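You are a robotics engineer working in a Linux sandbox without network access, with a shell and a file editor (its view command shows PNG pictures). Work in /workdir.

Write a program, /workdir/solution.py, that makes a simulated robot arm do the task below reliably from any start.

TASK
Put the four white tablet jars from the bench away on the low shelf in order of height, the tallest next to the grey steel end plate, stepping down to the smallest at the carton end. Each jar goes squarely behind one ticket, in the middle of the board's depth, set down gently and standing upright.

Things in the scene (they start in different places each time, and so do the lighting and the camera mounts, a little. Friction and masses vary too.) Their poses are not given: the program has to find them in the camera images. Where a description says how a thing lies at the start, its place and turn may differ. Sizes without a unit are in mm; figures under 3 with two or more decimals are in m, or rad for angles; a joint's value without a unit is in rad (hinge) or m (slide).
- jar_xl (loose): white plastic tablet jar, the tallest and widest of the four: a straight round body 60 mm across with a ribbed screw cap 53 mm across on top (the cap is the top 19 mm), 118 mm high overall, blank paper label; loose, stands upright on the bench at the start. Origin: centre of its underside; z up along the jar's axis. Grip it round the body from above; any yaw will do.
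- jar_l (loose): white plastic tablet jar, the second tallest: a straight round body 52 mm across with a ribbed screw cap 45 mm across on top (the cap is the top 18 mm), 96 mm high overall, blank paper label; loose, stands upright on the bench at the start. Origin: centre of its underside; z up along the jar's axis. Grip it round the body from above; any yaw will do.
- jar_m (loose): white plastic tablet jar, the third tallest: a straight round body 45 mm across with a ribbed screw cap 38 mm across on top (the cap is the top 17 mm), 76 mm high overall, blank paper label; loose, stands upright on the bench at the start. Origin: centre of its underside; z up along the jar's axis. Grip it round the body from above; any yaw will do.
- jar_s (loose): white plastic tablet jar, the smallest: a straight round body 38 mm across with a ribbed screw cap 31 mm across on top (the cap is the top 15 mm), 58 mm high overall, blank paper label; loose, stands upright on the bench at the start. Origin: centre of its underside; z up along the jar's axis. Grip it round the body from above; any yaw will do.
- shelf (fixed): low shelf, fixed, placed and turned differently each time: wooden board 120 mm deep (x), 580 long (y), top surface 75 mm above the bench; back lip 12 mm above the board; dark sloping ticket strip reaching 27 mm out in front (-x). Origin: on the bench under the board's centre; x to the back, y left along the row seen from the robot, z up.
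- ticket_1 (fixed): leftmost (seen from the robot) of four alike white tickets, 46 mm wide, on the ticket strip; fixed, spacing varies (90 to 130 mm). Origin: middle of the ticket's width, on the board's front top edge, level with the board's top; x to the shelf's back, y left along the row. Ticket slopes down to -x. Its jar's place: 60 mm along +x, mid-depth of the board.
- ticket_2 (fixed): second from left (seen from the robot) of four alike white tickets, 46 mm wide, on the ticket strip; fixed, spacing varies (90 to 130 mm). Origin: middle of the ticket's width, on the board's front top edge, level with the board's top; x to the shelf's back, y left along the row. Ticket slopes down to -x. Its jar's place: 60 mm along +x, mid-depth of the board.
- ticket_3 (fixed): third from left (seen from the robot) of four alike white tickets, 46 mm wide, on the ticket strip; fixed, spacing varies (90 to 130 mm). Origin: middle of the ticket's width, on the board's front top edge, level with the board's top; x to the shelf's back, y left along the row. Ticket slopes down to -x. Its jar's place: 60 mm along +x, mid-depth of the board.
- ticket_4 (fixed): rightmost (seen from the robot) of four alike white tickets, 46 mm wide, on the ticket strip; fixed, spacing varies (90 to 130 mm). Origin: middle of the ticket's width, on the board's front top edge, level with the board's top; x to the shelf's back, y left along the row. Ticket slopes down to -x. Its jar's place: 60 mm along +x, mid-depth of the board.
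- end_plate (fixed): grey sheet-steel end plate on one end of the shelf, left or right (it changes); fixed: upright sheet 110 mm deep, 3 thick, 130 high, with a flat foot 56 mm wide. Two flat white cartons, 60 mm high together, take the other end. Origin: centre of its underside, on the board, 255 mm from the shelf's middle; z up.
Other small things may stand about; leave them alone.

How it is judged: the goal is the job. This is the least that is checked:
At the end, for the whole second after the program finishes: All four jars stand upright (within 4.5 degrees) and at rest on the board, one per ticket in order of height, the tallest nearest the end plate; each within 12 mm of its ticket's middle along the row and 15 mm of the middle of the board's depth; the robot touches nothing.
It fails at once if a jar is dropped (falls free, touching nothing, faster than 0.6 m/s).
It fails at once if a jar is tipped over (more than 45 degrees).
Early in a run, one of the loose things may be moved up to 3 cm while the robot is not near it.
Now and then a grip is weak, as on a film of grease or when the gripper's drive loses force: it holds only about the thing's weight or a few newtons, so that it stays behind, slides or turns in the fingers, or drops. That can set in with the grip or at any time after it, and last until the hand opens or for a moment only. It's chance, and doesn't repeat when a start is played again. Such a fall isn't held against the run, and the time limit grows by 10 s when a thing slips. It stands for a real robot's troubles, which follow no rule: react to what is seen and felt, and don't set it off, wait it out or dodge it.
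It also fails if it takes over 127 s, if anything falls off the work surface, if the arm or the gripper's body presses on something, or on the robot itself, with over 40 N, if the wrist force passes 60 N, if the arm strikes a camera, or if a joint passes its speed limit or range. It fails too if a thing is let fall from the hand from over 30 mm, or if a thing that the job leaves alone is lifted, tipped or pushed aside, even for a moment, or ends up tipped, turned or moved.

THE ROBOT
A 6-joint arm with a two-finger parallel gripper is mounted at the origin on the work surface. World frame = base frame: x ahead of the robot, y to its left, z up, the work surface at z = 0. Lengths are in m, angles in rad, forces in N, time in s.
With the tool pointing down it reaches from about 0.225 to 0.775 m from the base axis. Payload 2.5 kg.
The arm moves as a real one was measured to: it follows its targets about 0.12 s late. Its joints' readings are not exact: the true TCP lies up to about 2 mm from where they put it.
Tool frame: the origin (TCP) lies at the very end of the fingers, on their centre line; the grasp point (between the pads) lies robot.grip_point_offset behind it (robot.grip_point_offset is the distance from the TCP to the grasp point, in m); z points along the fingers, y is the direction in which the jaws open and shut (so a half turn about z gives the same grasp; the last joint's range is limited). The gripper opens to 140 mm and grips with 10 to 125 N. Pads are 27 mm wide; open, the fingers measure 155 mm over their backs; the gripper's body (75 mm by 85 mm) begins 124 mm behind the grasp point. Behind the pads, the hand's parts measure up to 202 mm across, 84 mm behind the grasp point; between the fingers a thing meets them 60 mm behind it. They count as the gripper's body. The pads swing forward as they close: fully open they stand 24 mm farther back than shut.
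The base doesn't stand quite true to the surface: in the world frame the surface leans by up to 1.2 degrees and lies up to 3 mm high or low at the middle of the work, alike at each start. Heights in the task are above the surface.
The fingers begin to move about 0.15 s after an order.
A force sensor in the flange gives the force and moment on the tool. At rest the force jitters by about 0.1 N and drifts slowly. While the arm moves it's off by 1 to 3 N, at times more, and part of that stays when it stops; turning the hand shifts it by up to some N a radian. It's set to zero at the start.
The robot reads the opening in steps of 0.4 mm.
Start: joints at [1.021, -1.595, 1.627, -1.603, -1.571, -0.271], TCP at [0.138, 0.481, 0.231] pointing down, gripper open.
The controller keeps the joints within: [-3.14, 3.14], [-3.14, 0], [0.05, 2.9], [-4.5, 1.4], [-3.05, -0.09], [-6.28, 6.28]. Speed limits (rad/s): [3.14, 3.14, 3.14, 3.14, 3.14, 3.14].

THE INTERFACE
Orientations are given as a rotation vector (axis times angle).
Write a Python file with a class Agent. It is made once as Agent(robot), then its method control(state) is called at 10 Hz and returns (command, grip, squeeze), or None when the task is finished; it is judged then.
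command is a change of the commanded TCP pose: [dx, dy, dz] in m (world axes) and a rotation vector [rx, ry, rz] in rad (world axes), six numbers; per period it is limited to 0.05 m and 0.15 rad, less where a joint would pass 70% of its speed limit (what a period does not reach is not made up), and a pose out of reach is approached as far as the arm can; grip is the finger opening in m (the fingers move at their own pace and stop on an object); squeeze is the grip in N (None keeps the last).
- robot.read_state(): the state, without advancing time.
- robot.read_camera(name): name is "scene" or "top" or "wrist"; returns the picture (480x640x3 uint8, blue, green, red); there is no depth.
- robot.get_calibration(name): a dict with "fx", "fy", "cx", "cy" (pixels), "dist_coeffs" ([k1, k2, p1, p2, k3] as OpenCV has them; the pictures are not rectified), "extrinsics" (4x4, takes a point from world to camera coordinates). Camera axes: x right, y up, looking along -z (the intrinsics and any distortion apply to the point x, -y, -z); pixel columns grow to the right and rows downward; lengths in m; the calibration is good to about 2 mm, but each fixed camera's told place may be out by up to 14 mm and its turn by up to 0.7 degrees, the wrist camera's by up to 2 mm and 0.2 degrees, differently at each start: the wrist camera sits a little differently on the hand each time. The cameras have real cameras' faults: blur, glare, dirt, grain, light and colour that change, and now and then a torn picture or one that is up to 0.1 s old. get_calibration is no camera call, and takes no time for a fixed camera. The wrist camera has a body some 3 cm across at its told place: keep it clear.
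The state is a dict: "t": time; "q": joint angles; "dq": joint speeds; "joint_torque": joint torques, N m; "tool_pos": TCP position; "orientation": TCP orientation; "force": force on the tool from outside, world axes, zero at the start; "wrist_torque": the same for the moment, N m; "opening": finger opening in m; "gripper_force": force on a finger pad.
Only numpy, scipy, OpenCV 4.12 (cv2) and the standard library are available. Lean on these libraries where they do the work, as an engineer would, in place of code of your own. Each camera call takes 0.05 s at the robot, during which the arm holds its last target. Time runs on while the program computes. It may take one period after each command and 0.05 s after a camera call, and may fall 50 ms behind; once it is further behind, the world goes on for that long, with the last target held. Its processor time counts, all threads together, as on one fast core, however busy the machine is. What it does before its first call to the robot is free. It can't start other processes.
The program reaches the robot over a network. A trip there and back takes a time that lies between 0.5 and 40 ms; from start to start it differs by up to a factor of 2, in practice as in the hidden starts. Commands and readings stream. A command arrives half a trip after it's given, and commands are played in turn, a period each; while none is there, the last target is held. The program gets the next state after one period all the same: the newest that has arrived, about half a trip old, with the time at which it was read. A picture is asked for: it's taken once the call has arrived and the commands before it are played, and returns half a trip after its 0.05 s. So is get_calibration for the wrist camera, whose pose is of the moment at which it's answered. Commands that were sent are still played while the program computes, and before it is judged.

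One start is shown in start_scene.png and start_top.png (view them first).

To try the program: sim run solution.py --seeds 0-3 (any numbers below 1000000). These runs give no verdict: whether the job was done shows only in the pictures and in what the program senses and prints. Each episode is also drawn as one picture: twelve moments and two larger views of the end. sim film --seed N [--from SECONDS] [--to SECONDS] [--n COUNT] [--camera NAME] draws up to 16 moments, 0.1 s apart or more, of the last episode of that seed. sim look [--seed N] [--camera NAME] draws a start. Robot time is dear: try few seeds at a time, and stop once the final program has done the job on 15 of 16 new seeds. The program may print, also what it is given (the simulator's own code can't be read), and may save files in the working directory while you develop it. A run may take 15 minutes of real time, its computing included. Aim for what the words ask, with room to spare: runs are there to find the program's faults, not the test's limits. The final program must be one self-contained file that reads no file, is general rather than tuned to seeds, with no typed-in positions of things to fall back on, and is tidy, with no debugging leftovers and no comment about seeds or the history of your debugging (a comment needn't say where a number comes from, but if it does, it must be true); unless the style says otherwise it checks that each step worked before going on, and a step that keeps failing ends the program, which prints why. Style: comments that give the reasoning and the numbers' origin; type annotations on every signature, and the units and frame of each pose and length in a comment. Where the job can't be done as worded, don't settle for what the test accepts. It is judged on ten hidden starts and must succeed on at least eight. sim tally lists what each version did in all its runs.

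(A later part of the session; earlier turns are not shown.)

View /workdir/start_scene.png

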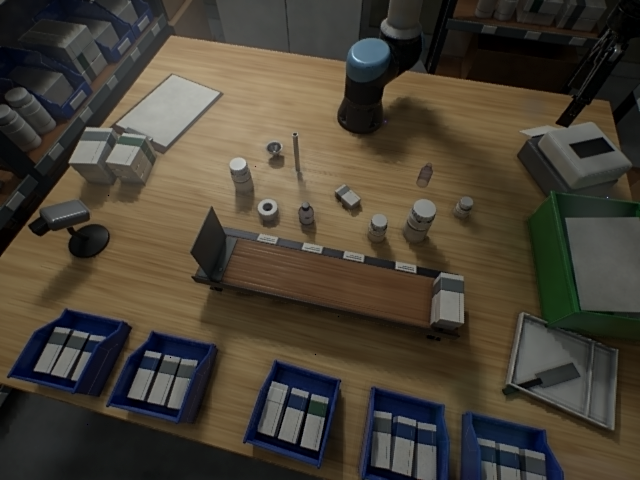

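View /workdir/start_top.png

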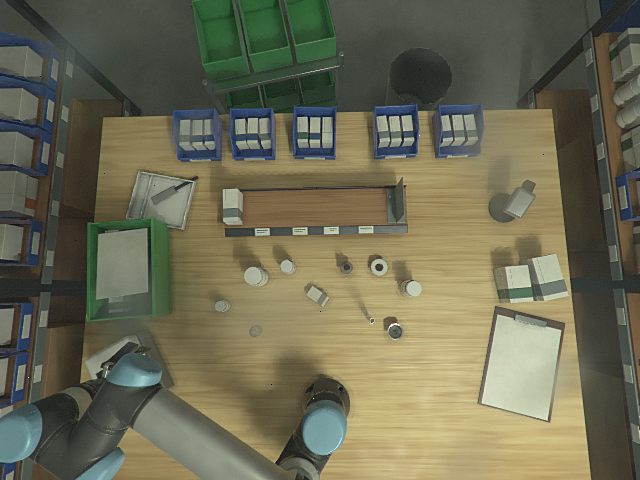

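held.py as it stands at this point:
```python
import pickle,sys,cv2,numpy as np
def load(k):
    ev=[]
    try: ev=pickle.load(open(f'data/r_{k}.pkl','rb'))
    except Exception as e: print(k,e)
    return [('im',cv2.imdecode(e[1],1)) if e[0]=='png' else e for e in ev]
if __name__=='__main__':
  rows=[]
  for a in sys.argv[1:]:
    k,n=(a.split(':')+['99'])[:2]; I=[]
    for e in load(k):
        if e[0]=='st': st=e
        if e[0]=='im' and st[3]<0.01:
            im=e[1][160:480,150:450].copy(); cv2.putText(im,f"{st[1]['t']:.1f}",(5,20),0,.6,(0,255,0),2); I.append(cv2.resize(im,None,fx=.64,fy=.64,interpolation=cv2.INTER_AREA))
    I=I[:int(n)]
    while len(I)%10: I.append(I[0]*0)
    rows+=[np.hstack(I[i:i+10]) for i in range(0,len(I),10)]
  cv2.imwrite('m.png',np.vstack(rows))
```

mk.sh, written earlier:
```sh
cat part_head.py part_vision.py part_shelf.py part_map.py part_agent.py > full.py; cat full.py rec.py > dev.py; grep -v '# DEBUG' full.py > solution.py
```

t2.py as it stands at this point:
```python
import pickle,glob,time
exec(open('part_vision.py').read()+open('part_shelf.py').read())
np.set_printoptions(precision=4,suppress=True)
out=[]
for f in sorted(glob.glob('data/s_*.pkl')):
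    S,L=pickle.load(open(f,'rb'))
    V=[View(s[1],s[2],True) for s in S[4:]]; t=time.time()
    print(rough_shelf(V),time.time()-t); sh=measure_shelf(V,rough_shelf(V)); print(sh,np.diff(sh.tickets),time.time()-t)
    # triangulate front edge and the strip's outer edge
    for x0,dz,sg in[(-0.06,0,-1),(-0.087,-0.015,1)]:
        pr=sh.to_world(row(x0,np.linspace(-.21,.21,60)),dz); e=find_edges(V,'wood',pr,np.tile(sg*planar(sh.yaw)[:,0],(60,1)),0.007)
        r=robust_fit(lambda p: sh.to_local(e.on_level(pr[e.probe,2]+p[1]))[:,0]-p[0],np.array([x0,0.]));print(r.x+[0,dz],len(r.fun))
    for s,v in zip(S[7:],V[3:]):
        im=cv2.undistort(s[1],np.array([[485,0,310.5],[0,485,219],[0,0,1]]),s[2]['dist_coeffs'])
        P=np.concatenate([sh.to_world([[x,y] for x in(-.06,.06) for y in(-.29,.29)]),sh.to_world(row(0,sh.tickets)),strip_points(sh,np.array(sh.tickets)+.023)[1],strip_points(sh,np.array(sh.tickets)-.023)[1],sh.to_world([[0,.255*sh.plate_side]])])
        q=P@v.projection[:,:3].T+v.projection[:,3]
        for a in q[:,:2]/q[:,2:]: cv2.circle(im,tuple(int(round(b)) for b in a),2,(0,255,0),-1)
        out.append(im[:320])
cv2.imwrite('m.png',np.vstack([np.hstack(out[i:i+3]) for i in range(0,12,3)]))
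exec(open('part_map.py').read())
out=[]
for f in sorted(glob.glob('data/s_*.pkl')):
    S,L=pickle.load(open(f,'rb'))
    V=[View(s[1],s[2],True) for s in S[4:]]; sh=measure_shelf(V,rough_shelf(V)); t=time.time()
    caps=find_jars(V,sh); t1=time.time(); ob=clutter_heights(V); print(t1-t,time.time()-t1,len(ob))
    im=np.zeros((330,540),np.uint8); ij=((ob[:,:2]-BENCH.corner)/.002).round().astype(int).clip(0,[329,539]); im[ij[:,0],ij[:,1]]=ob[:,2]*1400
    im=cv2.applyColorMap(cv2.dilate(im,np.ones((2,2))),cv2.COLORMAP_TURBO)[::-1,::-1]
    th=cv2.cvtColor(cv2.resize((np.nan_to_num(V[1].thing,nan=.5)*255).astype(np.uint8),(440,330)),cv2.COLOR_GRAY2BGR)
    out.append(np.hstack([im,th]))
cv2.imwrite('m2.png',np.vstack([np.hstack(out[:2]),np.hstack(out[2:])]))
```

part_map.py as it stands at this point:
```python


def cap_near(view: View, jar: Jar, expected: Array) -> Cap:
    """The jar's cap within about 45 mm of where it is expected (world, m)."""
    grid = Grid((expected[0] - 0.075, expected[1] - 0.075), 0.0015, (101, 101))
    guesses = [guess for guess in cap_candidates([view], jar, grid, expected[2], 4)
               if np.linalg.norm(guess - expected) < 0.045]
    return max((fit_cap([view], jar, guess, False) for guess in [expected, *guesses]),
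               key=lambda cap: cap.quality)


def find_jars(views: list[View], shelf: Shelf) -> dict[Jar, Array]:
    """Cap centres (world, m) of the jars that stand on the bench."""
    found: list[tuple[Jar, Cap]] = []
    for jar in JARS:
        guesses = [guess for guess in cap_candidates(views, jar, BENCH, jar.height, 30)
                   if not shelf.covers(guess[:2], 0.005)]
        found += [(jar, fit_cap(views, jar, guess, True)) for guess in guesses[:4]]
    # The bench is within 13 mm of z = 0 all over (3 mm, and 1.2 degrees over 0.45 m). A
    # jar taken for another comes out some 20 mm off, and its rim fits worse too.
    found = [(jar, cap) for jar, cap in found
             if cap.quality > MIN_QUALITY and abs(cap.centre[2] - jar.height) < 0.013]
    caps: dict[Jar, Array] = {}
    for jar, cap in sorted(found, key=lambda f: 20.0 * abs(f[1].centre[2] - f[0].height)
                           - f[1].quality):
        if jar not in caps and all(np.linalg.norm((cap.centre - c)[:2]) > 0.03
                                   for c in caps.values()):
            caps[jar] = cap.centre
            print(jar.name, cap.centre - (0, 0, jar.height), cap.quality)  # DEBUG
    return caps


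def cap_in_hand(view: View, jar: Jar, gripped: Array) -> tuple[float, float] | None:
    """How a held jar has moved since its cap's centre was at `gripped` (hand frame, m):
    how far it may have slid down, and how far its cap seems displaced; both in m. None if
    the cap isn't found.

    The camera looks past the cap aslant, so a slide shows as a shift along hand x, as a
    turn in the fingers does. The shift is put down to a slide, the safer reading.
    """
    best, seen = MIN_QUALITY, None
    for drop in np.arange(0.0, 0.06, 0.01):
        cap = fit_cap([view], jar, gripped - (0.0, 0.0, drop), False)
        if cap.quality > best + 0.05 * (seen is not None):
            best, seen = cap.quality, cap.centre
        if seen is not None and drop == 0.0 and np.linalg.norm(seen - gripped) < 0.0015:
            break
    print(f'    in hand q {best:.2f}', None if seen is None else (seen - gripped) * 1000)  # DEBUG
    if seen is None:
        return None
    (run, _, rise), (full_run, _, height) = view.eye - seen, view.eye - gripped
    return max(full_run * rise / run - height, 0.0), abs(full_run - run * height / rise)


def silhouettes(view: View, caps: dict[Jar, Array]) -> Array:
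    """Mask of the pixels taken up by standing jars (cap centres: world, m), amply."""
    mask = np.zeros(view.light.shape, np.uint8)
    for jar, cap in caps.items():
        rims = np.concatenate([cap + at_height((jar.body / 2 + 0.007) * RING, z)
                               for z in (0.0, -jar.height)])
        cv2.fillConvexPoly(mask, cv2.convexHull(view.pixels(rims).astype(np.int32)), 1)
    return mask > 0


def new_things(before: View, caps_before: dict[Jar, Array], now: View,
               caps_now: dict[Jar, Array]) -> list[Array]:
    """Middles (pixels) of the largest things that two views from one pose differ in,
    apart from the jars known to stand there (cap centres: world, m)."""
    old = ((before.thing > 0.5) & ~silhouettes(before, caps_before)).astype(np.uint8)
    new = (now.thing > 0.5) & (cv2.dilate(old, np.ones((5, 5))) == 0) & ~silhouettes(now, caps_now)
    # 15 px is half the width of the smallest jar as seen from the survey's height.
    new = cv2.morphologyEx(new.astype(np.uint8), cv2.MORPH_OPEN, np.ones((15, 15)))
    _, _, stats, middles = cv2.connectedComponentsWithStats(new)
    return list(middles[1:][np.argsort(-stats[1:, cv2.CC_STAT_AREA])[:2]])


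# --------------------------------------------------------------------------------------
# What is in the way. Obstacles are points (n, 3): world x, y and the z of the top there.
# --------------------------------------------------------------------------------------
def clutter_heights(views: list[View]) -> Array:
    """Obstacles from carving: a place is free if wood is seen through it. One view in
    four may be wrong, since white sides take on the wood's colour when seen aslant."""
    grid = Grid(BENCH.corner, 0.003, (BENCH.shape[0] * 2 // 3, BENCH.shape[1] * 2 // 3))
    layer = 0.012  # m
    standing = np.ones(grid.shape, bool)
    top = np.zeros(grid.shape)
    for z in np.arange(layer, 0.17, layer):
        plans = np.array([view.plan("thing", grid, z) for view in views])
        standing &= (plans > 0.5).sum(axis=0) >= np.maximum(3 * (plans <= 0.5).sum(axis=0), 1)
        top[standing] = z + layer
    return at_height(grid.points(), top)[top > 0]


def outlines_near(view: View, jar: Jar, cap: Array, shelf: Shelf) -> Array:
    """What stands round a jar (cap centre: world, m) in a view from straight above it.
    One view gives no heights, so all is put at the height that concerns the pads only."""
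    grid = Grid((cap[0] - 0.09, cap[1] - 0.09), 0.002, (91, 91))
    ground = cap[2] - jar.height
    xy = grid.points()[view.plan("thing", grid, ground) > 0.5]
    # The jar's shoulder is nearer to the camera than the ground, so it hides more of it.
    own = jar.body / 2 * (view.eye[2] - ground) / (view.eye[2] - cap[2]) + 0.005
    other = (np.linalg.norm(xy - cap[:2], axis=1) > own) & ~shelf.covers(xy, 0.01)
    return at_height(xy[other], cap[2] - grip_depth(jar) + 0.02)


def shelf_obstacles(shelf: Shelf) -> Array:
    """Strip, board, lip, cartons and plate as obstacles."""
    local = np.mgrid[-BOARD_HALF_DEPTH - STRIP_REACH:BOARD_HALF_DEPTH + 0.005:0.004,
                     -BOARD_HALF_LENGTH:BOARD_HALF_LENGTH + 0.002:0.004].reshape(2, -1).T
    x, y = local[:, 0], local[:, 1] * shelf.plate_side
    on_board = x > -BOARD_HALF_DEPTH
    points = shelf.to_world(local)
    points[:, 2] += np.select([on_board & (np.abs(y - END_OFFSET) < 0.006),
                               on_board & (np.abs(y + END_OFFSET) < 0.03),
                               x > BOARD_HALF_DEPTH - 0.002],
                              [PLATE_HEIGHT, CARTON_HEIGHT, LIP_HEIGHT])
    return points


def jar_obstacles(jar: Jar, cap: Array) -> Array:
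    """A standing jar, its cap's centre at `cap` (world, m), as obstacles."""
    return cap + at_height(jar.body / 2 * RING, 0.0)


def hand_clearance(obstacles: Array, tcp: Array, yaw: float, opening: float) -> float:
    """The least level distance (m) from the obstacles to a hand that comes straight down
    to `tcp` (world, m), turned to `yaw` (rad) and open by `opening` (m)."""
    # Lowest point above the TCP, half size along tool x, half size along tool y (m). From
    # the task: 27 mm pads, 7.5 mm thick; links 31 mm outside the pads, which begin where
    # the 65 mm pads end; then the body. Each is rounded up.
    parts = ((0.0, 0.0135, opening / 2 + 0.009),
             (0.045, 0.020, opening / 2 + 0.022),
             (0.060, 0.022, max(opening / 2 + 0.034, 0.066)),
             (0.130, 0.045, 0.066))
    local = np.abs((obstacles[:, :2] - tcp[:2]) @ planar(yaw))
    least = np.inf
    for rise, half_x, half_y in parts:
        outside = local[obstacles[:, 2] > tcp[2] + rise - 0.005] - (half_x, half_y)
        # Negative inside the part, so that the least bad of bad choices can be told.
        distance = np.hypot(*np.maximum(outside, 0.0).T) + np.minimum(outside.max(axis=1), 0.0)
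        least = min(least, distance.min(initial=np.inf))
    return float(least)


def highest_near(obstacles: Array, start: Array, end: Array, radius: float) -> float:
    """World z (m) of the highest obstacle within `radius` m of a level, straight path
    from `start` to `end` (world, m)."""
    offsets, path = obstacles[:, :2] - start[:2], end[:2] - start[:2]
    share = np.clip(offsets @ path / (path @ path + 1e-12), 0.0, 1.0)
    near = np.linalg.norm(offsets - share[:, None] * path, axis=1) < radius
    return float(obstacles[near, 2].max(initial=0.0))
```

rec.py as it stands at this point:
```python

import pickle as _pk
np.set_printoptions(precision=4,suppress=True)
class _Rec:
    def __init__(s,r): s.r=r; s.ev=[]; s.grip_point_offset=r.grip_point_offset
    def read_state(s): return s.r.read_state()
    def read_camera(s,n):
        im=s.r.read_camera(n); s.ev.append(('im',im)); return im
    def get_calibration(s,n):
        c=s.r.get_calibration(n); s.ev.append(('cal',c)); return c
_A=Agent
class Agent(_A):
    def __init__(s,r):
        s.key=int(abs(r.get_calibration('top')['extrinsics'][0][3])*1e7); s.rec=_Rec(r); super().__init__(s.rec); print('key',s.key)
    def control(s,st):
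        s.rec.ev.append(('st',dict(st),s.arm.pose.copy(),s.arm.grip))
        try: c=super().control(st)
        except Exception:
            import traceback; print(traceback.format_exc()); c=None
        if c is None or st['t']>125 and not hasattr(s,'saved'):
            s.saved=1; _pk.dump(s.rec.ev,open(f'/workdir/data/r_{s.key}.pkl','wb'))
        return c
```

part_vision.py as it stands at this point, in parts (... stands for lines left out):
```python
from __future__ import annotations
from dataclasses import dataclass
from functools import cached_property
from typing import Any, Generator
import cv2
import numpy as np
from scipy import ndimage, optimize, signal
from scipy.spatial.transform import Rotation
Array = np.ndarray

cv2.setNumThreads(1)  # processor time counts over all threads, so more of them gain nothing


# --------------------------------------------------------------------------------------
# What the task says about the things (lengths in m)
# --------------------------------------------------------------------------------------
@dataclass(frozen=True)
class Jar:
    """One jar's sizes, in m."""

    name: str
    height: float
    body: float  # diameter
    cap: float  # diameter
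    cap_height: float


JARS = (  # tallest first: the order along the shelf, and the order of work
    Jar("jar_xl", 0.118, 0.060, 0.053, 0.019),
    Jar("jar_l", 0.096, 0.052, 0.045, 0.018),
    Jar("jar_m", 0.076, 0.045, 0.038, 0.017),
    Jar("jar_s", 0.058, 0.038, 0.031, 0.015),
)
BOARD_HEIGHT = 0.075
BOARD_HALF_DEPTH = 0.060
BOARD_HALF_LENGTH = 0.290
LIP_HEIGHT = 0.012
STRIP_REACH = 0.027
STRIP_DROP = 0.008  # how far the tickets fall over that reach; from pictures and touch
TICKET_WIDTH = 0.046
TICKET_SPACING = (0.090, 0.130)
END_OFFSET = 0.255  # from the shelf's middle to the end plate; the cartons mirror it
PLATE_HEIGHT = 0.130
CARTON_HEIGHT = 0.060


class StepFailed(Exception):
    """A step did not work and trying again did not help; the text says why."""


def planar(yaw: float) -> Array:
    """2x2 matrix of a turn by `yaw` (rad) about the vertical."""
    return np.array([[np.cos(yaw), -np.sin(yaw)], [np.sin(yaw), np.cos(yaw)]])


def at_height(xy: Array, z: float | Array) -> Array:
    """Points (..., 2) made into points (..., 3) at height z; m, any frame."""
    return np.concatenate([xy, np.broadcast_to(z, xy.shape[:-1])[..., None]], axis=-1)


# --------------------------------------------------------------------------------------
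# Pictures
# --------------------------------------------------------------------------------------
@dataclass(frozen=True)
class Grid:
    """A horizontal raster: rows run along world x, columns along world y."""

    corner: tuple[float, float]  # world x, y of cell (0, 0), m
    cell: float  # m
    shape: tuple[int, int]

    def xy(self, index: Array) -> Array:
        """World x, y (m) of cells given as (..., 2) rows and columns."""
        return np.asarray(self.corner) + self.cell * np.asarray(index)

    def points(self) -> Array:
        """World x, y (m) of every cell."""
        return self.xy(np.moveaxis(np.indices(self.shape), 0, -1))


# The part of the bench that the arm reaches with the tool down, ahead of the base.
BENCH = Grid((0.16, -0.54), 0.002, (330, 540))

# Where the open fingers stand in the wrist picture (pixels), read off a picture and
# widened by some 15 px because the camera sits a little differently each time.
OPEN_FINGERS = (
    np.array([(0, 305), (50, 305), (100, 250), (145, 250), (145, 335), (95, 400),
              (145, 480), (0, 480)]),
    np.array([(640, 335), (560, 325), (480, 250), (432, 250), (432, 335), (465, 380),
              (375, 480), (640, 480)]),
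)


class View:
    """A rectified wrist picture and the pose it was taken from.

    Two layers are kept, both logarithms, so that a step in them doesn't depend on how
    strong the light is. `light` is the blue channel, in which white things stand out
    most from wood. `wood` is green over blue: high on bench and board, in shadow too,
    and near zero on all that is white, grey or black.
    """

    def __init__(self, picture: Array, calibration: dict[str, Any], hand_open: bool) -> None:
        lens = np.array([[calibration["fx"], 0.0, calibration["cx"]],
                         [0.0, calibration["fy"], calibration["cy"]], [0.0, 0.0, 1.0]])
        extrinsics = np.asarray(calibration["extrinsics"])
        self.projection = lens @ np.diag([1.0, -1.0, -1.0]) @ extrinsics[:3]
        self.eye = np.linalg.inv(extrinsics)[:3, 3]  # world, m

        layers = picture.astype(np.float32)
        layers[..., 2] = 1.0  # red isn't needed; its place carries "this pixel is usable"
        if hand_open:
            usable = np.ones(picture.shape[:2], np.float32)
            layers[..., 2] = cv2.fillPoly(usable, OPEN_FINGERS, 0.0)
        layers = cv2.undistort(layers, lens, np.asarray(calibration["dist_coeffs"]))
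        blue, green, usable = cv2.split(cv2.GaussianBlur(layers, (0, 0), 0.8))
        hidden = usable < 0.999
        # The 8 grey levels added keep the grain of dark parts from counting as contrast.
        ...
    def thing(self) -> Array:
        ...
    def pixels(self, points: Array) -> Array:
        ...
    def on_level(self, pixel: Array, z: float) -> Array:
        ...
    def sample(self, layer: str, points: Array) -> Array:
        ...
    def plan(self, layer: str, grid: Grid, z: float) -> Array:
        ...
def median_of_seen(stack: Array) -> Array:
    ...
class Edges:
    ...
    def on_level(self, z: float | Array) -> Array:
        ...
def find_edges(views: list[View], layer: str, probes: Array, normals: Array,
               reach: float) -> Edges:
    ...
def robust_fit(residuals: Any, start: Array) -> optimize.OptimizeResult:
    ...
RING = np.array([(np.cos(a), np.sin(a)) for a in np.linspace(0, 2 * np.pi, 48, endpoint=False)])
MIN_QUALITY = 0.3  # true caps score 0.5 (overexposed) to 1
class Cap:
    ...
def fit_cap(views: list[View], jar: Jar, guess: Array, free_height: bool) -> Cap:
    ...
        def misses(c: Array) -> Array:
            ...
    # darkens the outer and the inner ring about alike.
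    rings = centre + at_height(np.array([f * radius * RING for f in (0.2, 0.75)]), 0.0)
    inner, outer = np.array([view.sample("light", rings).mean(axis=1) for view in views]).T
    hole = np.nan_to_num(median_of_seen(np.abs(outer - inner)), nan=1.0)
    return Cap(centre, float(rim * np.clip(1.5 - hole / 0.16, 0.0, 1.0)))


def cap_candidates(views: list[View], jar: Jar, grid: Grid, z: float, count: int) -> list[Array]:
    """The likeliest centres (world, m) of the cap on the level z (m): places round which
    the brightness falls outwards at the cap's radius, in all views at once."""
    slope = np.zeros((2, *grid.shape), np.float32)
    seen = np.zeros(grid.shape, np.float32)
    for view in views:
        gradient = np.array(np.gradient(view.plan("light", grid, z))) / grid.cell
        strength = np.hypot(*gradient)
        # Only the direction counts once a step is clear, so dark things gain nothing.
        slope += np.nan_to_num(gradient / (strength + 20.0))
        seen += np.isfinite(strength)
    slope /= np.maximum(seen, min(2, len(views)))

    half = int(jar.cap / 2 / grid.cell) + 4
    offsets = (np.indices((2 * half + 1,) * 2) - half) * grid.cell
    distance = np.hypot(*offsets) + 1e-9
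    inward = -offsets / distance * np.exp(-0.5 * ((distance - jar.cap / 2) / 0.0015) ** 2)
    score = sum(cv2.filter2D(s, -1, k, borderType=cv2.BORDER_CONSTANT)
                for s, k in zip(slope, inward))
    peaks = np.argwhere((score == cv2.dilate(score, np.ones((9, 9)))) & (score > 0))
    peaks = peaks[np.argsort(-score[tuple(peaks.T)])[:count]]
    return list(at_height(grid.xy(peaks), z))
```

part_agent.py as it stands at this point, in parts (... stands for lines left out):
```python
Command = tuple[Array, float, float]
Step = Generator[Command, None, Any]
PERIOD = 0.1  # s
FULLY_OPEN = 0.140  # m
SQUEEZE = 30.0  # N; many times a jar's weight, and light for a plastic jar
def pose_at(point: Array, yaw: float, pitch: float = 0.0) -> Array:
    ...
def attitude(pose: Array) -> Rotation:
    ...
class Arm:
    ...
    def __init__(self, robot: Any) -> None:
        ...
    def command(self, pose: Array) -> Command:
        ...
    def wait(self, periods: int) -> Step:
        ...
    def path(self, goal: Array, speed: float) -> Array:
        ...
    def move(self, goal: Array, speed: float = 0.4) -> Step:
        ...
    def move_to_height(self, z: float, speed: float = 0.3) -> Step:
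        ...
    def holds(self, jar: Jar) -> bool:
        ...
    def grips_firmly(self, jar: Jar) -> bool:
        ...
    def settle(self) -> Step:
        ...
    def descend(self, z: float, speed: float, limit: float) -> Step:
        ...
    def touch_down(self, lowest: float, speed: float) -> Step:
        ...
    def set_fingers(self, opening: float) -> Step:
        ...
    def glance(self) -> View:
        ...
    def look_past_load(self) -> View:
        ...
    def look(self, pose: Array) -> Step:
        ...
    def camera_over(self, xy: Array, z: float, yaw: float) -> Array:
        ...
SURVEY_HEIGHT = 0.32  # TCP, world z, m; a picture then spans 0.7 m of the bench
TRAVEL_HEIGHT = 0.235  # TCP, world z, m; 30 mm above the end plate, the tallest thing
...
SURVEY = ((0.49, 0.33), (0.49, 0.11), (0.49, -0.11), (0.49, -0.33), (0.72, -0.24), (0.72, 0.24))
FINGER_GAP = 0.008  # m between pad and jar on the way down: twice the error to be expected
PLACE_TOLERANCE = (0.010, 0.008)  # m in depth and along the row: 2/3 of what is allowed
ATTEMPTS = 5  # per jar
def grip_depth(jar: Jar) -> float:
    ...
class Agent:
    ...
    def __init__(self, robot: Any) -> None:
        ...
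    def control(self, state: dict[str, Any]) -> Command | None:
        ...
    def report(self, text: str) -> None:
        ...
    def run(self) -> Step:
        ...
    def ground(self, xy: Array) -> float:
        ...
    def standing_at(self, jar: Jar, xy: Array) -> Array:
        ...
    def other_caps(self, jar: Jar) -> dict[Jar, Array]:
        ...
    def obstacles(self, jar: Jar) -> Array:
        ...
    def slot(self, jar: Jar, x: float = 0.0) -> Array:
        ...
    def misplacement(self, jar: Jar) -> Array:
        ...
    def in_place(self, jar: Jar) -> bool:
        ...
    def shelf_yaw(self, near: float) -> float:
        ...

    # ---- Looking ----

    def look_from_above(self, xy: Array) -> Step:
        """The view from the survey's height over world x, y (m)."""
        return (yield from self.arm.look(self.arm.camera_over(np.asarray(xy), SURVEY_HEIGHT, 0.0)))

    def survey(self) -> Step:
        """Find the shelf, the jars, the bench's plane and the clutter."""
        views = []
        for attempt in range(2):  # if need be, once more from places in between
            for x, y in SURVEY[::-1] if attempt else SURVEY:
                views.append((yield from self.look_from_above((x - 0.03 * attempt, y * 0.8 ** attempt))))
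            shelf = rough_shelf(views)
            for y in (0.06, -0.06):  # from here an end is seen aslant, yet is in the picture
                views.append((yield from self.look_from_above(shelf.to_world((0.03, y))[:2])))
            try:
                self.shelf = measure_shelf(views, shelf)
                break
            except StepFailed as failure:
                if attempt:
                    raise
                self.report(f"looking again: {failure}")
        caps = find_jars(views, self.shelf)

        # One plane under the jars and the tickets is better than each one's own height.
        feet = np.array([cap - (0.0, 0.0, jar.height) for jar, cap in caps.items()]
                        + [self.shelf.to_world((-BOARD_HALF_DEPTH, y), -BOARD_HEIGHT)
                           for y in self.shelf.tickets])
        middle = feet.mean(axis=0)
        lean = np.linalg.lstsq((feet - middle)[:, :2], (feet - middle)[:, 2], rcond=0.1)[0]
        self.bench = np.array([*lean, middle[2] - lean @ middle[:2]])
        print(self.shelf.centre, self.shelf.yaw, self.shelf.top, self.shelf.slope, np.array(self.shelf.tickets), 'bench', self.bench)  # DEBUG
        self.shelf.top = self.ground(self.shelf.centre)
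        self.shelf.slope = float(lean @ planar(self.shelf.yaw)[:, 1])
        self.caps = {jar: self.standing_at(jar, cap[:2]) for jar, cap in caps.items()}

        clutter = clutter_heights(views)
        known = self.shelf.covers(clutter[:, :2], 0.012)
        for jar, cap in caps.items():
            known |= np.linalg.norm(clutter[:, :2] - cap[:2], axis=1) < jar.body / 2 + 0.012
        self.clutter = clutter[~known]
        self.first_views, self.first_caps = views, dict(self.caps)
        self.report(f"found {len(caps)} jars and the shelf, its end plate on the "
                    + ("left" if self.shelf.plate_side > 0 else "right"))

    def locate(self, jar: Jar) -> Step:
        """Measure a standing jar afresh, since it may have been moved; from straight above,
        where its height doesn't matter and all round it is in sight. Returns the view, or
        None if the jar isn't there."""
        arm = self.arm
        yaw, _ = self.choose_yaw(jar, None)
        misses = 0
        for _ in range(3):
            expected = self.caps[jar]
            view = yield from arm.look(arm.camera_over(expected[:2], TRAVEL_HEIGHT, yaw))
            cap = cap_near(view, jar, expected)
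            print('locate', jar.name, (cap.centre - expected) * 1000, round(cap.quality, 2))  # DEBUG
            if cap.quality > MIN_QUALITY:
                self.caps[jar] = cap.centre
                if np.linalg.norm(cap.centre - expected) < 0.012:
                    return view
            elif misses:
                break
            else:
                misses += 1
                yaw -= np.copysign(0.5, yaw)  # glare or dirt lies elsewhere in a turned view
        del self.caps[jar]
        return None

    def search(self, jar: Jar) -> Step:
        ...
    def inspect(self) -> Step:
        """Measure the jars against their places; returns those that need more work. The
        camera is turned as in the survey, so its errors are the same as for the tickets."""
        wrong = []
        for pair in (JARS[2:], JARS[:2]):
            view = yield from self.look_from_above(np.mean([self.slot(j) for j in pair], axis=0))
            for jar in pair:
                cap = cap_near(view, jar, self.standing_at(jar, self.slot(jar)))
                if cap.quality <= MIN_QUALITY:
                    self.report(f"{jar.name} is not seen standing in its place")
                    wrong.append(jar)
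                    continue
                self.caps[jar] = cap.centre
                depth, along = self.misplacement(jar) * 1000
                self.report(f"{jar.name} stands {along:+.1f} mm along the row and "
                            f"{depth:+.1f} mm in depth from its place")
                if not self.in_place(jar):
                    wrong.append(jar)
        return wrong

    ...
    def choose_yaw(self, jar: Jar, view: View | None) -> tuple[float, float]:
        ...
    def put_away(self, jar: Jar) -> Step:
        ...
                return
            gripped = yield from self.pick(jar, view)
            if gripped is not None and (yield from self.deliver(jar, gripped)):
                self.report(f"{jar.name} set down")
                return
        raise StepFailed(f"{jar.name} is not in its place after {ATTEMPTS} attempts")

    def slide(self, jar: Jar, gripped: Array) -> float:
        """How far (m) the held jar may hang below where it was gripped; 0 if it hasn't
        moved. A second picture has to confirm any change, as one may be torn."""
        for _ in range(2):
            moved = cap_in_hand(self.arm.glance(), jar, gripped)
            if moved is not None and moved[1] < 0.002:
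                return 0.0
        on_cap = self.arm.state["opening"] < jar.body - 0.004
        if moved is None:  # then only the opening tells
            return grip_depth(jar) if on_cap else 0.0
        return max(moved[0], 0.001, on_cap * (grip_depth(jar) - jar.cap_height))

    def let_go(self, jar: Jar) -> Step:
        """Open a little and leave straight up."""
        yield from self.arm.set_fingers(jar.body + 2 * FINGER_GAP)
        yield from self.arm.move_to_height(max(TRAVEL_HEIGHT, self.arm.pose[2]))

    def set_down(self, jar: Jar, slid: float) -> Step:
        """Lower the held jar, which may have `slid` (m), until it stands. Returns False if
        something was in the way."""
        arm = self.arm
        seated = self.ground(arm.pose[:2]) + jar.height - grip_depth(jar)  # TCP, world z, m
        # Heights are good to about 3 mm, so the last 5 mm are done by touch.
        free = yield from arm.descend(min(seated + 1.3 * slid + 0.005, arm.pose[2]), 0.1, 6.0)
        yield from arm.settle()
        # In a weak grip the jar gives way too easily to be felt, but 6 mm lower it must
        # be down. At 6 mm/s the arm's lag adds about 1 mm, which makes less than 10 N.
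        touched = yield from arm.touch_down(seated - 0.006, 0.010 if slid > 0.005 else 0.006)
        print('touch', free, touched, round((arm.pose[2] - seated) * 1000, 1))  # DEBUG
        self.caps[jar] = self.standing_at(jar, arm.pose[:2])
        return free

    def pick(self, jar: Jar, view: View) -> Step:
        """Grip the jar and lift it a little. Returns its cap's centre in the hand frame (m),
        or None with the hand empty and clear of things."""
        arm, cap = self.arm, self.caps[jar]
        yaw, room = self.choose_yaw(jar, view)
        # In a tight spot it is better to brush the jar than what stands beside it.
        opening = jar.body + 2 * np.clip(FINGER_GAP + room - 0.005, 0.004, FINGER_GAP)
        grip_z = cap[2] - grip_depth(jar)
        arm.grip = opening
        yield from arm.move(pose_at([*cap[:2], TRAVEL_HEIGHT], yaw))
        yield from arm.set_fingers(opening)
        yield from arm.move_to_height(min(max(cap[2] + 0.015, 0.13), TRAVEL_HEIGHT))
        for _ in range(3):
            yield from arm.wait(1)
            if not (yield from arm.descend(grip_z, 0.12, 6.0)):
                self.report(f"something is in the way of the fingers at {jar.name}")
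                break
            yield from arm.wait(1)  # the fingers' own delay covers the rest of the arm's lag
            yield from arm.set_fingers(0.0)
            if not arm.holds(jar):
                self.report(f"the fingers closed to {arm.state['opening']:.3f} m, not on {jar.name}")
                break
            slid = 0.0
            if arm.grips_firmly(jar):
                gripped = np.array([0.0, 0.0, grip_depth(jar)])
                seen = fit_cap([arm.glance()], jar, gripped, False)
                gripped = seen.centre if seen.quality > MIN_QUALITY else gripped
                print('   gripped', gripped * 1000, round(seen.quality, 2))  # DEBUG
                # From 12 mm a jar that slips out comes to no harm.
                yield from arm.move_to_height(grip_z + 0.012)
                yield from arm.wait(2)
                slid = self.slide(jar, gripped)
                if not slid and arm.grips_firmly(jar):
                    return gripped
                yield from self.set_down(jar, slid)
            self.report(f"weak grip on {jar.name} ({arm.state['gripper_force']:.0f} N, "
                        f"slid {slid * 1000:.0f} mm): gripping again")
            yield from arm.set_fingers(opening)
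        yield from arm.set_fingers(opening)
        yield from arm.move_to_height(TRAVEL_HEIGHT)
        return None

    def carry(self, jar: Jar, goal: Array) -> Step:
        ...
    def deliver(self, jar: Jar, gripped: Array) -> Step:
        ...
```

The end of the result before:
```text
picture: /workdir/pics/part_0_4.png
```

```bash
cd /workdir; rm data/r_16345.pkl; sed -i "s/s.ev.append(('im',im))/s.ev.append(('png',cv2.imencode('.png',im)[1]))/" rec.py
python3 - <<'E'
s=open('part_map.py').read()
a=s.index("def cap_in_hand"); b=s.index("def silhouettes")
s=s[:a]+'''def rim_scores(view: View, jar: Jar, centres: Array) -> Array:
    """How well the rim of a held jar's cap shows round each of `centres` (n, 3; hand
    frame, m); 0 to 1. In the hand's shadow a cap may be darker than what is behind it, so
    steps of either sign count. The arcs beside the fingers are left out."""
    outwards = at_height(RING[np.abs(RING[:, 0]) > 0.45], 0.0)
    sideways = np.cross(outwards, (0.0, 0.0, 1.0))
    rims = centres[:, None] + jar.cap / 2 * outwards
    across, along = (np.hypot(*(view.sample(layer, rims + 0.0006 * direction)
                                - view.sample(layer, rims - 0.0006 * direction)
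                                for layer in ("light", "wood")))
                     for direction in (outwards, sideways))
    return np.nan_to_num((across - along) / (across + along + 0.04)).mean(axis=1)


def cap_as_gripped(view: View, jar: Jar, depth: float) -> Array:
    """The cap's centre (hand frame, m) of a jar just gripped `depth` m below its top."""
    centres = at_height(np.mgrid[-0.006:0.0061:0.0005, -0.003:0.0031:0.001].reshape(2, -1).T, depth)
    return centres[rim_scores(view, jar, centres).argmax()]


def slide_in_hand(view: View, jar: Jar, gripped: Array) -> float:
    """How far (m) the jar has slid since its cap's centre was at `gripped` (hand frame, m).

    Slides and turns in the fingers are both tried. The camera looks past the cap aslant,
    so they look much alike, and a turn is reported as the slide that it resembles: the
    safer reading. 0 unless the rim fits clearly better than where it was.
    """
    slides, turns = np.arange(0.0, 0.06, 0.001), np.arange(-0.015, 0.0151, 0.0005)
    moves = np.concatenate([np.outer(slides, (0, 0, -1)), np.outer(turns, (1, 0, 0))])
    run, _, rise = view.eye - gripped
    amounts = np.concatenate([slides, np.abs(turns) * rise / run])
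    scores = rim_scores(view, jar, gripped + moves)
    print(f'    in hand {scores[amounts < 0.0035].max():.2f} other {scores[amounts >= 0.0035].max():.2f} at {moves[scores.argmax()] * 1000}')  # DEBUG
    if scores.max() < scores[amounts < 0.0035].max() + 0.12:
        return 0.0
    return float(amounts[scores.argmax()])


'''+s[b:]
open('part_map.py','w').write(s)
E
sh mk.sh; cat > t3.py <<'E'
from held import load
import io,contextlib
exec(open('full.py').read())
np.set_printoptions(precision=1,suppress=True)
for k in [109720,170275,227651,43994,83334]:
    ev=load(k); cal=[e for e in ev if e[0]=='cal'][0][1]; st0=[e for e in ev if e[0]=='st'][0][1]
    class R:
        def read_state(s): return st0
        def get_calibration(s,n): return cal
    arm=Arm(R()); g=None; print(k); line=''
    for e in ev:
        if e[0]=='st':
            st=e
            if st[3]>0.01 and g is not None: g=None; print(line)
        if e[0]=='im' and st[3]<0.01:
            v=View(e[1],arm.hand_camera,False); jar=min(JARS,key=lambda j:abs(j.body-st[1]['opening']))
            if g is None: g=cap_as_gripped(v,jar,grip_depth(jar)); line=f"{st[1]['t']:.0f} {jar.name} {g*1000}"
            b=io.StringIO()
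            with contextlib.redirect_stdout(b): s=slide_in_hand(v,jar,g); s2=slide_in_hand(v,jar,g+[0,0,.012])
            w=b.getvalue().split(); line+=f" | {w[2]}/{w[4]} {s*1000:.0f} ({s2*1000:.0f})"
E
python3 t3.py
```

```text
109720
19 jar_xl [ 0.  0. 66.] | 0.37/0.22 0 (12) | 0.47/0.23 0 (12) | 0.46/0.22 0 (12) | 0.44/0.20 0 (13) | 0.44/0.19 0 (13)
34 jar_l [-2.5  0.  66. ] | 0.41/0.23 0 (12) | 0.41/0.24 0 (12) | 0.46/0.25 0 (12) | 0.26/0.12 0 (12) | 0.26/0.12 0 (12)
48 jar_m [ 3.  0. 64.] | 0.44/0.22 0 (12) | 0.46/0.23 0 (12) | 0.53/0.23 0 (12) | 0.48/0.27 0 (13) | 0.51/0.27 0 (13)
62 jar_s [-1.  0. 46.] | 0.44/0.22 0 (13) | 0.43/0.21 0 (12) | 0.45/0.20 0 (13) | 0.44/0.26 0 (13) | 0.49/0.26 0 (13)
170275
19 jar_xl [ 0.5  2.  66. ] | 0.49/0.30 0 (12) | 0.52/0.26 0 (12) | 0.54/0.33 0 (12) | 0.59/0.34 0 (12) | 0.62/0.32 0 (11)
33 jar_l [ 1.5  1.  66. ] | 0.55/0.29 0 (12) | 0.52/0.28 0 (13) | 0.58/0.29 0 (12) | 0.55/0.30 0 (13) | 0.55/0.33 0 (12)
49 jar_m [ 0.  2. 64.] | 0.51/0.32 0 (12) | 0.54/0.33 0 (12) | 0.59/0.38 0 (12) | 0.56/0.36 0 (11) | 0.34/0.65 5 (6)
66 jar_s [-1.  2. 46.] | 0.43/0.31 0 (12) | 0.44/0.30 0 (12) | 0.44/0.28 0 (12) | 0.48/0.43 0 (15) | 0.46/0.44 0 (15)
227651
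19 jar_xl [ 1.  0. 66.] | 0.60/0.29 0 (12) | 0.60/0.33 0 (12) | 0.63/0.34 0 (12) | 0.63/0.40 0 (12) | 0.62/0.30 0 (12) | 0.61/0.27 0 (12)
33 jar_l [ 0.5  0.  66. ] | 0.66/0.30 0 (12) | 0.66/0.35 0 (13) | 0.60/0.29 0 (13) | 0.67/0.31 0 (12) | 0.69/0.29 0 (12) | 0.66/0.26 0 (13)
46 jar_m [ 1.  1. 64.] | 0.52/0.25 0 (13) | 0.52/0.24 0 (13) | 0.58/0.35 0 (13) | 0.56/0.31 0 (11) | 0.57/0.28 0 (12) | 0.55/0.27 0 (12)
63 jar_s [-2.  0. 46.] | 0.35/0.23 0 (12) | 0.31/0.23 0 (13) | 0.39/0.33 0 (13) | 0.44/0.27 0 (13) | 0.51/0.31 0 (13) | 0.48/0.31 0 (13)
43994
18 jar_xl [-2.  0. 66.] | 0.63/0.33 0 (13) | 0.63/0.36 0 (12) | 0.62/0.35 0 (12)
22 jar_xl [-2.  0. 66.] | 0.63/0.35 0 (13) | 0.64/0.35 0 (12) | 0.63/0.37 0 (13)
25 jar_xl [-2.  0. 66.] | 0.62/0.40 0 (13) | 0.62/0.40 0 (13) | 0.62/0.40 0 (13)
33 jar_xl [-2.  0. 66.] | 0.64/0.36 0 (13) | 0.62/0.37 0 (12) | 0.62/0.37 0 (13)
36 jar_xl [-2.  0. 66.] | 0.62/0.35 0 (13) | 0.62/0.37 0 (13) | 0.62/0.37 0 (13)
40 jar_xl [-1.5  0.  66. ] | 0.61/0.37 0 (12) | 0.61/0.38 0 (12) | 0.61/0.36 0 (12)
47 jar_xl [-1.5  0.  66. ] | 0.60/0.37 0 (12) | 0.60/0.33 0 (12) | 0.59/0.35 0 (12)
51 jar_xl [-1.5  0.  66. ] | 0.60/0.38 0 (12) | 0.60/0.38 0 (12) | 0.60/0.36 0 (12)
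54 jar_xl [-1.5  0.  66. ] | 0.63/0.37 0 (12) | 0.60/0.35 0 (12) | 0.60/0.37 0 (12)
62 jar_xl [-2.  0. 66.] | 0.61/0.35 0 (12) | 0.63/0.37 0 (13) | 0.62/0.35 0 (13)
65 jar_xl [-2.  0. 66.] | 0.63/0.39 0 (13) | 0.62/0.38 0 (12) | 0.62/0.37 0 (12)
69 jar_xl [-2.  0. 66.] | 0.62/0.37 0 (13) | 0.63/0.36 0 (12) | 0.63/0.36 0 (13)
77 jar_xl [-2.  0. 66.] | 0.62/0.37 0 (13) | 0.63/0.37 0 (13) | 0.62/0.37 0 (13)
80 jar_xl [-1.5  0.  66. ] | 0.60/0.37 0 (12) | 0.61/0.35 0 (12) | 0.61/0.35 0 (12)
83 jar_xl [-1.5  0.  66. ] | 0.61/0.36 0 (12) | 0.60/0.38 0 (12) | 0.61/0.38 0 (12)
83334
22 jar_xl [ 0.5  0.  66. ] | 0.54/0.39 0 (12) | 0.55/0.38 0 (12) | 0.52/0.36 0 (12) | 0.59/0.30 0 (13) | 0.58/0.30 0 (12) | 0.60/0.37 0 (12) | 0.57/0.36 0 (12) | 0.57/0.37 0 (12)
38 jar_l [ 4.  1. 66.] | 0.54/0.38 0 (13) | 0.51/0.36 0 (13) | 0.43/0.34 0 (16) | 0.49/0.36 0 (13) | 0.48/0.34 0 (13) | 0.47/0.37 0 (13) | 0.47/0.36 0 (13) | 0.48/0.36 0 (13)
52 jar_m [ 1.5  1.  64. ] | 0.56/0.31 0 (12) | 0.51/0.33 0 (12) | 0.53/0.32 0 (13) | 0.57/0.44 0 (12) | 0.61/0.36 0 (11) | 0.62/0.34 0 (12) | 0.64/0.34 0 (12)
64 jar_s [ 3.5  1.  46. ] | 0.55/0.28 0 (12) | 0.58/0.27 0 (12) | 0.57/0.27 0 (12)
68 jar_s [ 3.5  1.  46. ] | 0.56/0.26 0 (12) | 0.56/0.29 0 (12) | 0.56/0.28 0 (12)
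71 jar_s [ 3.5  1.  46. ] | 0.55/0.27 0 (13) | 0.57/0.27 0 (13) | 0.57/0.28 0 (13)
80 jar_s [ 2.  1. 46.] | 0.59/0.22 0 (12) | 0.55/0.23 0 (12) | 0.55/0.24 0 (12) | 0.57/0.26 0 (12) | 0.60/0.25 0 (12) | 0.58/0.25 0 (12)
```

```bash
cd /workdir; python3 - <<'E'
s=open('part_vision.py').read()
a=s.index("@dataclass\nclass Cap"); b=s.index("def cap_candidates")
s=s[:a]+'''@dataclass
class Cap:
    """A fitted cap."""

    centre: Array  # middle of the top face, world, m
    quality: float = 0.0  # 0 to 1: the share of the rim found, less if the top has a hole
    baseline: float = 0.0  # m between the views that saw it; the longer, the surer its height


def fit_cap(views: list[View], jar: Jar, guess: Array) -> Cap:
    """Fit the rim of the jar's cap, starting from `guess` (world, m). Several views give
    its height too. One view is taken to be from above: the height is kept, and the
    body's outline, which then runs close beside the rim, may stand in for it."""
    radius, single = jar.cap / 2, len(views) == 1
    centre = np.array(guess, float)
    for reach in (0.006, 0.004, 0.0035):
        edges = find_edges(views, "light", centre + at_height(radius * RING, 0.0), RING, reach)
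        if len(edges.probe) < len(RING) // 3:
            return Cap(centre)

        def misses(c: Array) -> Array:
            z = guess[2] if single else c[2]
            rim = np.linalg.norm(edges.on_level(z) - c[:2], axis=1) - radius
            if not single:
                return rim
            shoulder = edges.on_level(z - jar.cap_height - 0.005)
            body = np.linalg.norm(shoulder - c[:2], axis=1) - jar.body / 2
            return np.where(np.abs(rim) < np.abs(body), rim, body)

        fit = robust_fit(misses, centre[:2 if single else 3])
        centre[:len(fit.x)] = fit.x
    fitting = np.abs(fit.fun) < 0.0012
    if not fitting.any():
        return Cap(centre)

    # A roll of tape has a white rim too, but its middle is darker or shows wood. A shadow
    # across a cap isn't taken for that, as it darkens part of the outer ring as well.
    rings = centre + at_height(np.array([f * radius * RING for f in (0.2, 0.75)]), 0.0)
    holes = []
    for view in views:
        light, wood = view.sample("light", rings), view.sample("wood", rings)
        holes.append(np.maximum(np.percentile(light[1], 15) - light[0].mean(),
                                wood[0].mean() - np.percentile(wood[1], 85)))
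    hole = np.nan_to_num(median_of_seen(np.array(holes)), nan=1.0)
    quality = fitting.sum() / max(edges.tried, len(RING)) * np.clip(1.5 - hole / 0.12, 0.0, 1.0)
    spread = np.ptp(np.percentile(edges.eyes[fitting], (15, 85), axis=0), axis=0)
    return Cap(centre, float(quality), float(np.linalg.norm(spread)))


'''+s[b:]
open('part_vision.py','w').write(s)

s=open('part_map.py').read()
s=s.replace("fit_cap([view], jar, guess, False)","fit_cap([view], jar, guess)").replace("fit_cap(views, jar, guess, True)","fit_cap(views, jar, guess)")
s=s.replace('''-> dict[Jar, Array]:
    """Cap centres (world, m) of the jars that stand on the bench."""''','''-> dict[Jar, Cap]:
    """The caps of the jars that stand on the bench."""''')
s=s.replace("caps: dict[Jar, Array] = {}\n    for jar, cap in sorted","caps: dict[Jar, Cap] = {}\n    for jar, cap in sorted").replace("(cap.centre - c)[:2]","(cap.centre - c.centre)[:2]").replace("caps[jar] = cap.centre\n            print(jar.name, cap.centre - (0, 0, jar.height), cap.quality)","caps[jar] = cap\n            print(jar.name, cap.centre - (0, 0, jar.height), round(cap.quality, 2), round(cap.baseline, 2))")
s=s.replace('''def rim_scores(''','''def fit_bench(caps: dict[Jar, Cap], shelf: Shelf) -> Array:
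    """The bench's plane, world z = plane @ (x, y, 1) in m, from the heights of the caps
    and the tickets. That is surer than each one's own height."""
    feet = np.array([cap.centre - (0.0, 0.0, jar.height) for jar, cap in caps.items()]
                    + [shelf.to_world((-BOARD_HALF_DEPTH, y), -BOARD_HEIGHT)
                       for y in shelf.tickets])
    weights = np.array([min(cap.baseline / 0.2, 1.0) for cap in caps.values()] + [0.5] * 4)

    def misses(plane: Array) -> Array:
        off = weights * (at_height(feet[:, :2], 1.0) @ plane - feet[:, 2])
        return np.append(off, 0.15 * plane[0])  # the points span little in x: lean to level

    return optimize.least_squares(misses, np.zeros(3), loss="soft_l1", f_scale=0.001).x


def rim_scores(''')
s=s.replace('''def outlines_near(''','''def still_there(clutter: Array, view: View) -> Array:
    """The obstacles but those that a new view, from nearly straight above, shows to be
    bare wood from foot to top: traces of glare, or of a jar that was moved."""
    bare = np.linalg.norm(clutter[:, :2] - view.eye[:2], axis=1) < 0.09
    for share in (0.1, 0.5, 0.9):
        bare &= view.sample("thing", clutter * (1.0, 1.0, share)) < 0.01
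    return clutter[~bare]


def outlines_near(''')
open('part_map.py','w').write(s)

s=open('part_agent.py').read()
a=s.index("    def survey(self)"); b=s.index("    def locate(")
s=s[:a]+'''    def survey(self) -> Step:
        """Find the shelf, the jars, the bench's plane and the clutter."""
        # Glare, or a jar moved between two views, can spoil a survey. Then another is made
        # from slightly different places.
        for places in (np.array(SURVEY), np.array(SURVEY[::-1]) * (0.95, 0.9)):
            views = []
            for xy in places:
                views.append((yield from self.look_from_above(xy)))
            shelf = rough_shelf(views)
            for y in (0.06, -0.06):  # from here an end is seen aslant, yet is in the picture
                views.append((yield from self.look_from_above(shelf.to_world((0.03, y))[:2])))
            try:
                self.shelf = measure_shelf(views, shelf)
                caps = find_jars(views, self.shelf)
                break
            except StepFailed as failure:
                self.report(f"the survey failed: {failure}")
        else:
            raise StepFailed("two surveys failed")

        self.bench = fit_bench(caps, self.shelf)
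        print(self.shelf.centre, self.shelf.yaw, self.shelf.top, self.shelf.slope, np.array(self.shelf.tickets), 'bench', self.bench)  # DEBUG
        self.shelf.top = self.ground(self.shelf.centre)
        self.shelf.slope = float(self.bench[:2] @ planar(self.shelf.yaw)[:, 1])
        self.caps = {jar: self.standing_at(jar, cap.centre[:2]) for jar, cap in caps.items()}

        clutter = clutter_heights(views)
        known = self.shelf.covers(clutter[:, :2], 0.012)
        for jar, cap in self.caps.items():
            known |= np.linalg.norm(clutter[:, :2] - cap[:2], axis=1) < jar.body / 2 + 0.012
        self.clutter = clutter[~known]
        self.first_views, self.first_caps = views, dict(self.caps)
        self.report("found the jars and the shelf, its end plate on the "
                    + ("left" if self.shelf.plate_side > 0 else "right"))

'''+s[b:]
s=s.replace('''                self.caps[jar] = cap.centre
                if np.linalg.norm(cap.centre - expected) < 0.012:''','''                self.caps[jar] = cap.centre
                self.clutter = still_there(self.clutter, view)
                if np.linalg.norm(cap.centre - expected) < 0.012:''')
a=s.index("    def slide(self"); b=s.index("    def let_go(")
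s=s[:a]+'''    def slide(self, jar: Jar, gripped: Array) -> float:
        """How far (m) the held jar hangs below where it was gripped. A second picture has
        to confirm any change, as one may be torn."""
        slid = slide_in_hand(self.arm.glance(), jar, gripped)
        slid = slid and slide_in_hand(self.arm.glance(), jar, gripped)
        if self.arm.state["opening"] < jar.body - 0.005:  # the pads have come off the body
            slid = max(slid, grip_depth(jar) - jar.cap_height)
        return slid

'''+s[b:]
s=s.replace('''                gripped = np.array([0.0, 0.0, grip_depth(jar)])
                seen = fit_cap([arm.glance()], jar, gripped, False)
                gripped = seen.centre if seen.quality > MIN_QUALITY else gripped
                print('   gripped', gripped * 1000, round(seen.quality, 2))  # DEBUG
''','''                gripped = cap_as_gripped(arm.glance(), jar, grip_depth(jar))
                print('   gripped', gripped * 1000)  # DEBUG
''')
s=s.replace("1.3 * slid + 0.005","1.2 * slid + 0.006").replace("so the last 5 mm","so the last 6 mm")
open('part_agent.py','w').write(s)
s=open('part_map.py').read()
s=s.replace('''  # DEBUG
    return caps
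''','''  # DEBUG
    if len(caps) < len(JARS):
        raise StepFailed(" and ".join(j.name for j in JARS if j not in caps) + " not found")
    return caps
''')
open('part_map.py','w').write(s)
E
sh mk.sh; cat > t4.py <<'E'
from held import load
import sys
exec(open('full.py').read())
np.set_printoptions(precision=4,suppress=True)
def views(ev):
    out=[];ims=[]
    for e in ev:
        if e[0]=='st': st=e; ims=[]
        if e[0]=='im': ims.append(e[1])
        if e[0]=='cal' and ims:
            op=st[3]>0.1; im=ims[-1] if not op else (cv2.addWeighted(ims[0],.5,ims[1],.5,0) if len(ims)==2 else np.sort(ims,axis=0)[1])
            v=View(im,e[1],op); v.st=st; v.im=im; v.op=op; v.cal=e[1]; out.append(v); ims=[]
    return out
if __name__=='__main__':
  for k in sys.argv[1:]:
    A=views(load(k)); V=A[:8]; print('==',k)
    sh=measure_shelf(V,rough_shelf(V[:6])); caps=find_jars(V,sh); b=fit_bench(caps,sh); print('bench',b, 'at .45,0', b@(.45,0,1),'shelf',b@(*sh.centre,1))
    sh.top=b@(*sh.centre,1)+.075; sh.slope=b[1]
    for v in A[8:]:
        if not v.op: ticket_shift(v,sh); continue
        for j,c in caps.items():
            if np.linalg.norm(c.centre[:2]-v.eye[:2])<.03:
                e=np.array([*c.centre[:2],b@(*c.centre[:2],1)+j.height]); r=cap_near(v,j,e); print('  loc',j.name,(r.centre-e)*1000,round(r.quality,2))
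E
python3 t4.py 109720 170275 227651 43994 83334
```

```text
== 109720
end 1 0.0 0.5555555555555556 18
end -1 0.12884188 1.0 18
jar_l [ 0.2559 -0.2353  0.0082] 0.75 0.0
jar_xl [ 0.4857 -0.0685 -0.0011] 0.59 0.29
jar_m [0.5134 0.2001 0.0016] 0.58 0.39
jar_s [ 0.3778 -0.3162 -0.002 ] 0.47 0.32
bench [ 0.0018  0.0066 -0.0007] at .45,0 0.00013237065888220946 shelf 0.00023810008213311768
  loc jar_xl [-0.2856 -0.549   0.    ] 1.0
shifts []
shifts []
shifts [2.4]
shifts [1.4]
shifts []
shifts []
shifts []
shifts []
shifts []
shifts []
  loc jar_m [-0.0719 -0.5945  0.    ] 1.0
shifts []
shifts []
shifts []
shifts []
shifts []
  loc jar_s [-0.1826  1.3443  0.    ] 0.98
shifts []
shifts []
shifts []
shifts []
shifts []
== 170275
end 1 0.12645793 0.0 23
end -1 0.83404446 1.0 18
jar_s [ 0.295  -0.3148 -0.0016] 0.96 0.25
jar_l [0.3049 0.3414 0.0034] 0.89 0.25
jar_m [ 0.364  -0.2923 -0.0017] 0.81 0.32
jar_xl [ 0.4009 -0.2351 -0.0018] 0.57 0.25
bench [0.0019 0.0083 0.0001] at .45,0 0.0009566230404584936 shelf 0.0017037942682473725
  loc jar_xl [5.0568 1.5448 0.    ] 1.0
shifts []
shifts []
shifts []
shifts [-0.8]
shifts [-0.6]
  loc jar_l [3.6469 2.2777 0.    ] 1.0
shifts []
shifts []
shifts []
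shifts [-0.8]
shifts [-0.8]
  loc jar_m [-1.1807 -2.2055  0.    ] 0.98
shifts []
shifts []
shifts []
shifts []
shifts []
  loc jar_s [0.0273 0.7495 0.    ] 1.0
shifts []
shifts []
shifts []
shifts [-1.2]
shifts [-1.4]
== 227651
end 1 0.5855832 1.0 18
end -1 0.02706647 0.1111111111111111 18
jar_xl [ 0.4419  0.1037 -0.    ] 0.96 0.49
jar_l [ 0.4043 -0.2347 -0.0015] 0.98 0.32
jar_s [ 0.5597 -0.055  -0.0014] 0.94 0.49
jar_m [0.4023 0.3768 0.0028] 0.69 0.26
bench [ 0.003   0.0064 -0.0012] at .45,0 0.00012119533706140238 shelf 4.0099551593811246e-05
  loc jar_xl [1.2512 3.1182 0.    ] 1.0
shifts [2.2]
  loc jar_l [3.4729 3.2675 0.    ] 1.0
shifts [2.2]
  loc jar_m [3.1177 3.8453 0.    ] 1.0
shifts [3.6 3.4]
  loc jar_s [0.062  0.5269 0.    ] 0.98
shifts [-3.8]
== 43994
end 1 1.1070874 1.0 18
end -1 0.08479023 0.0 18
jar_m [0.3687 0.2526 0.0012] 0.99 0.32
jar_s [ 0.471   0.1484 -0.0002] 0.92 0.5
jar_xl [ 0.3496 -0.2877 -0.0037] 0.96 0.32
jar_l [ 0.4593 -0.1169 -0.0022] 0.82 0.36
bench [-0.001   0.0085 -0.0008] at .45,0 -0.0012633648931355016 shelf -0.001379233561412963
  loc jar_xl [0.3795 0.5741 0.    ] 1.0
  loc jar_xl [0.5062 1.2272 0.    ] 1.0
  loc jar_xl [0.4395 3.5165 0.    ] 0.98
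  loc jar_xl [0.7845 2.728  0.    ] 1.0
  loc jar_xl [0.8251 3.1192 0.    ] 1.0
== 83334
end 1 0.83087146 1.0 18
end -1 0.00087213516 0.0 18
jar_xl [0.3123 0.3369 0.0031] 0.94 0.22
jar_l [ 0.4959 -0.4277  0.0051] 0.94 0.0
jar_m [0.4328 0.2059 0.002 ] 0.88 0.32
jar_s [ 0.4885 -0.0587 -0.0003] 0.76 0.5
bench [-0.0019  0.0104  0.0005] at .45,0 -0.0004022208891639873 shelf -0.002252428249931472
  loc jar_xl [-20.0093   1.6321   0.    ] 1.0
  loc jar_xl [-20.283    1.6266   0.    ] 1.0
shifts []
  loc jar_l [ 1.7252 -1.9444  0.    ] 1.0
shifts []
  loc jar_m [2.1287 0.6649 0.    ] 1.0
shifts []
  loc jar_s [3.0978 0.497  0.    ] 1.0
  loc jar_s [ 7.1512 -0.3296  0.    ] 1.0
shifts []
```

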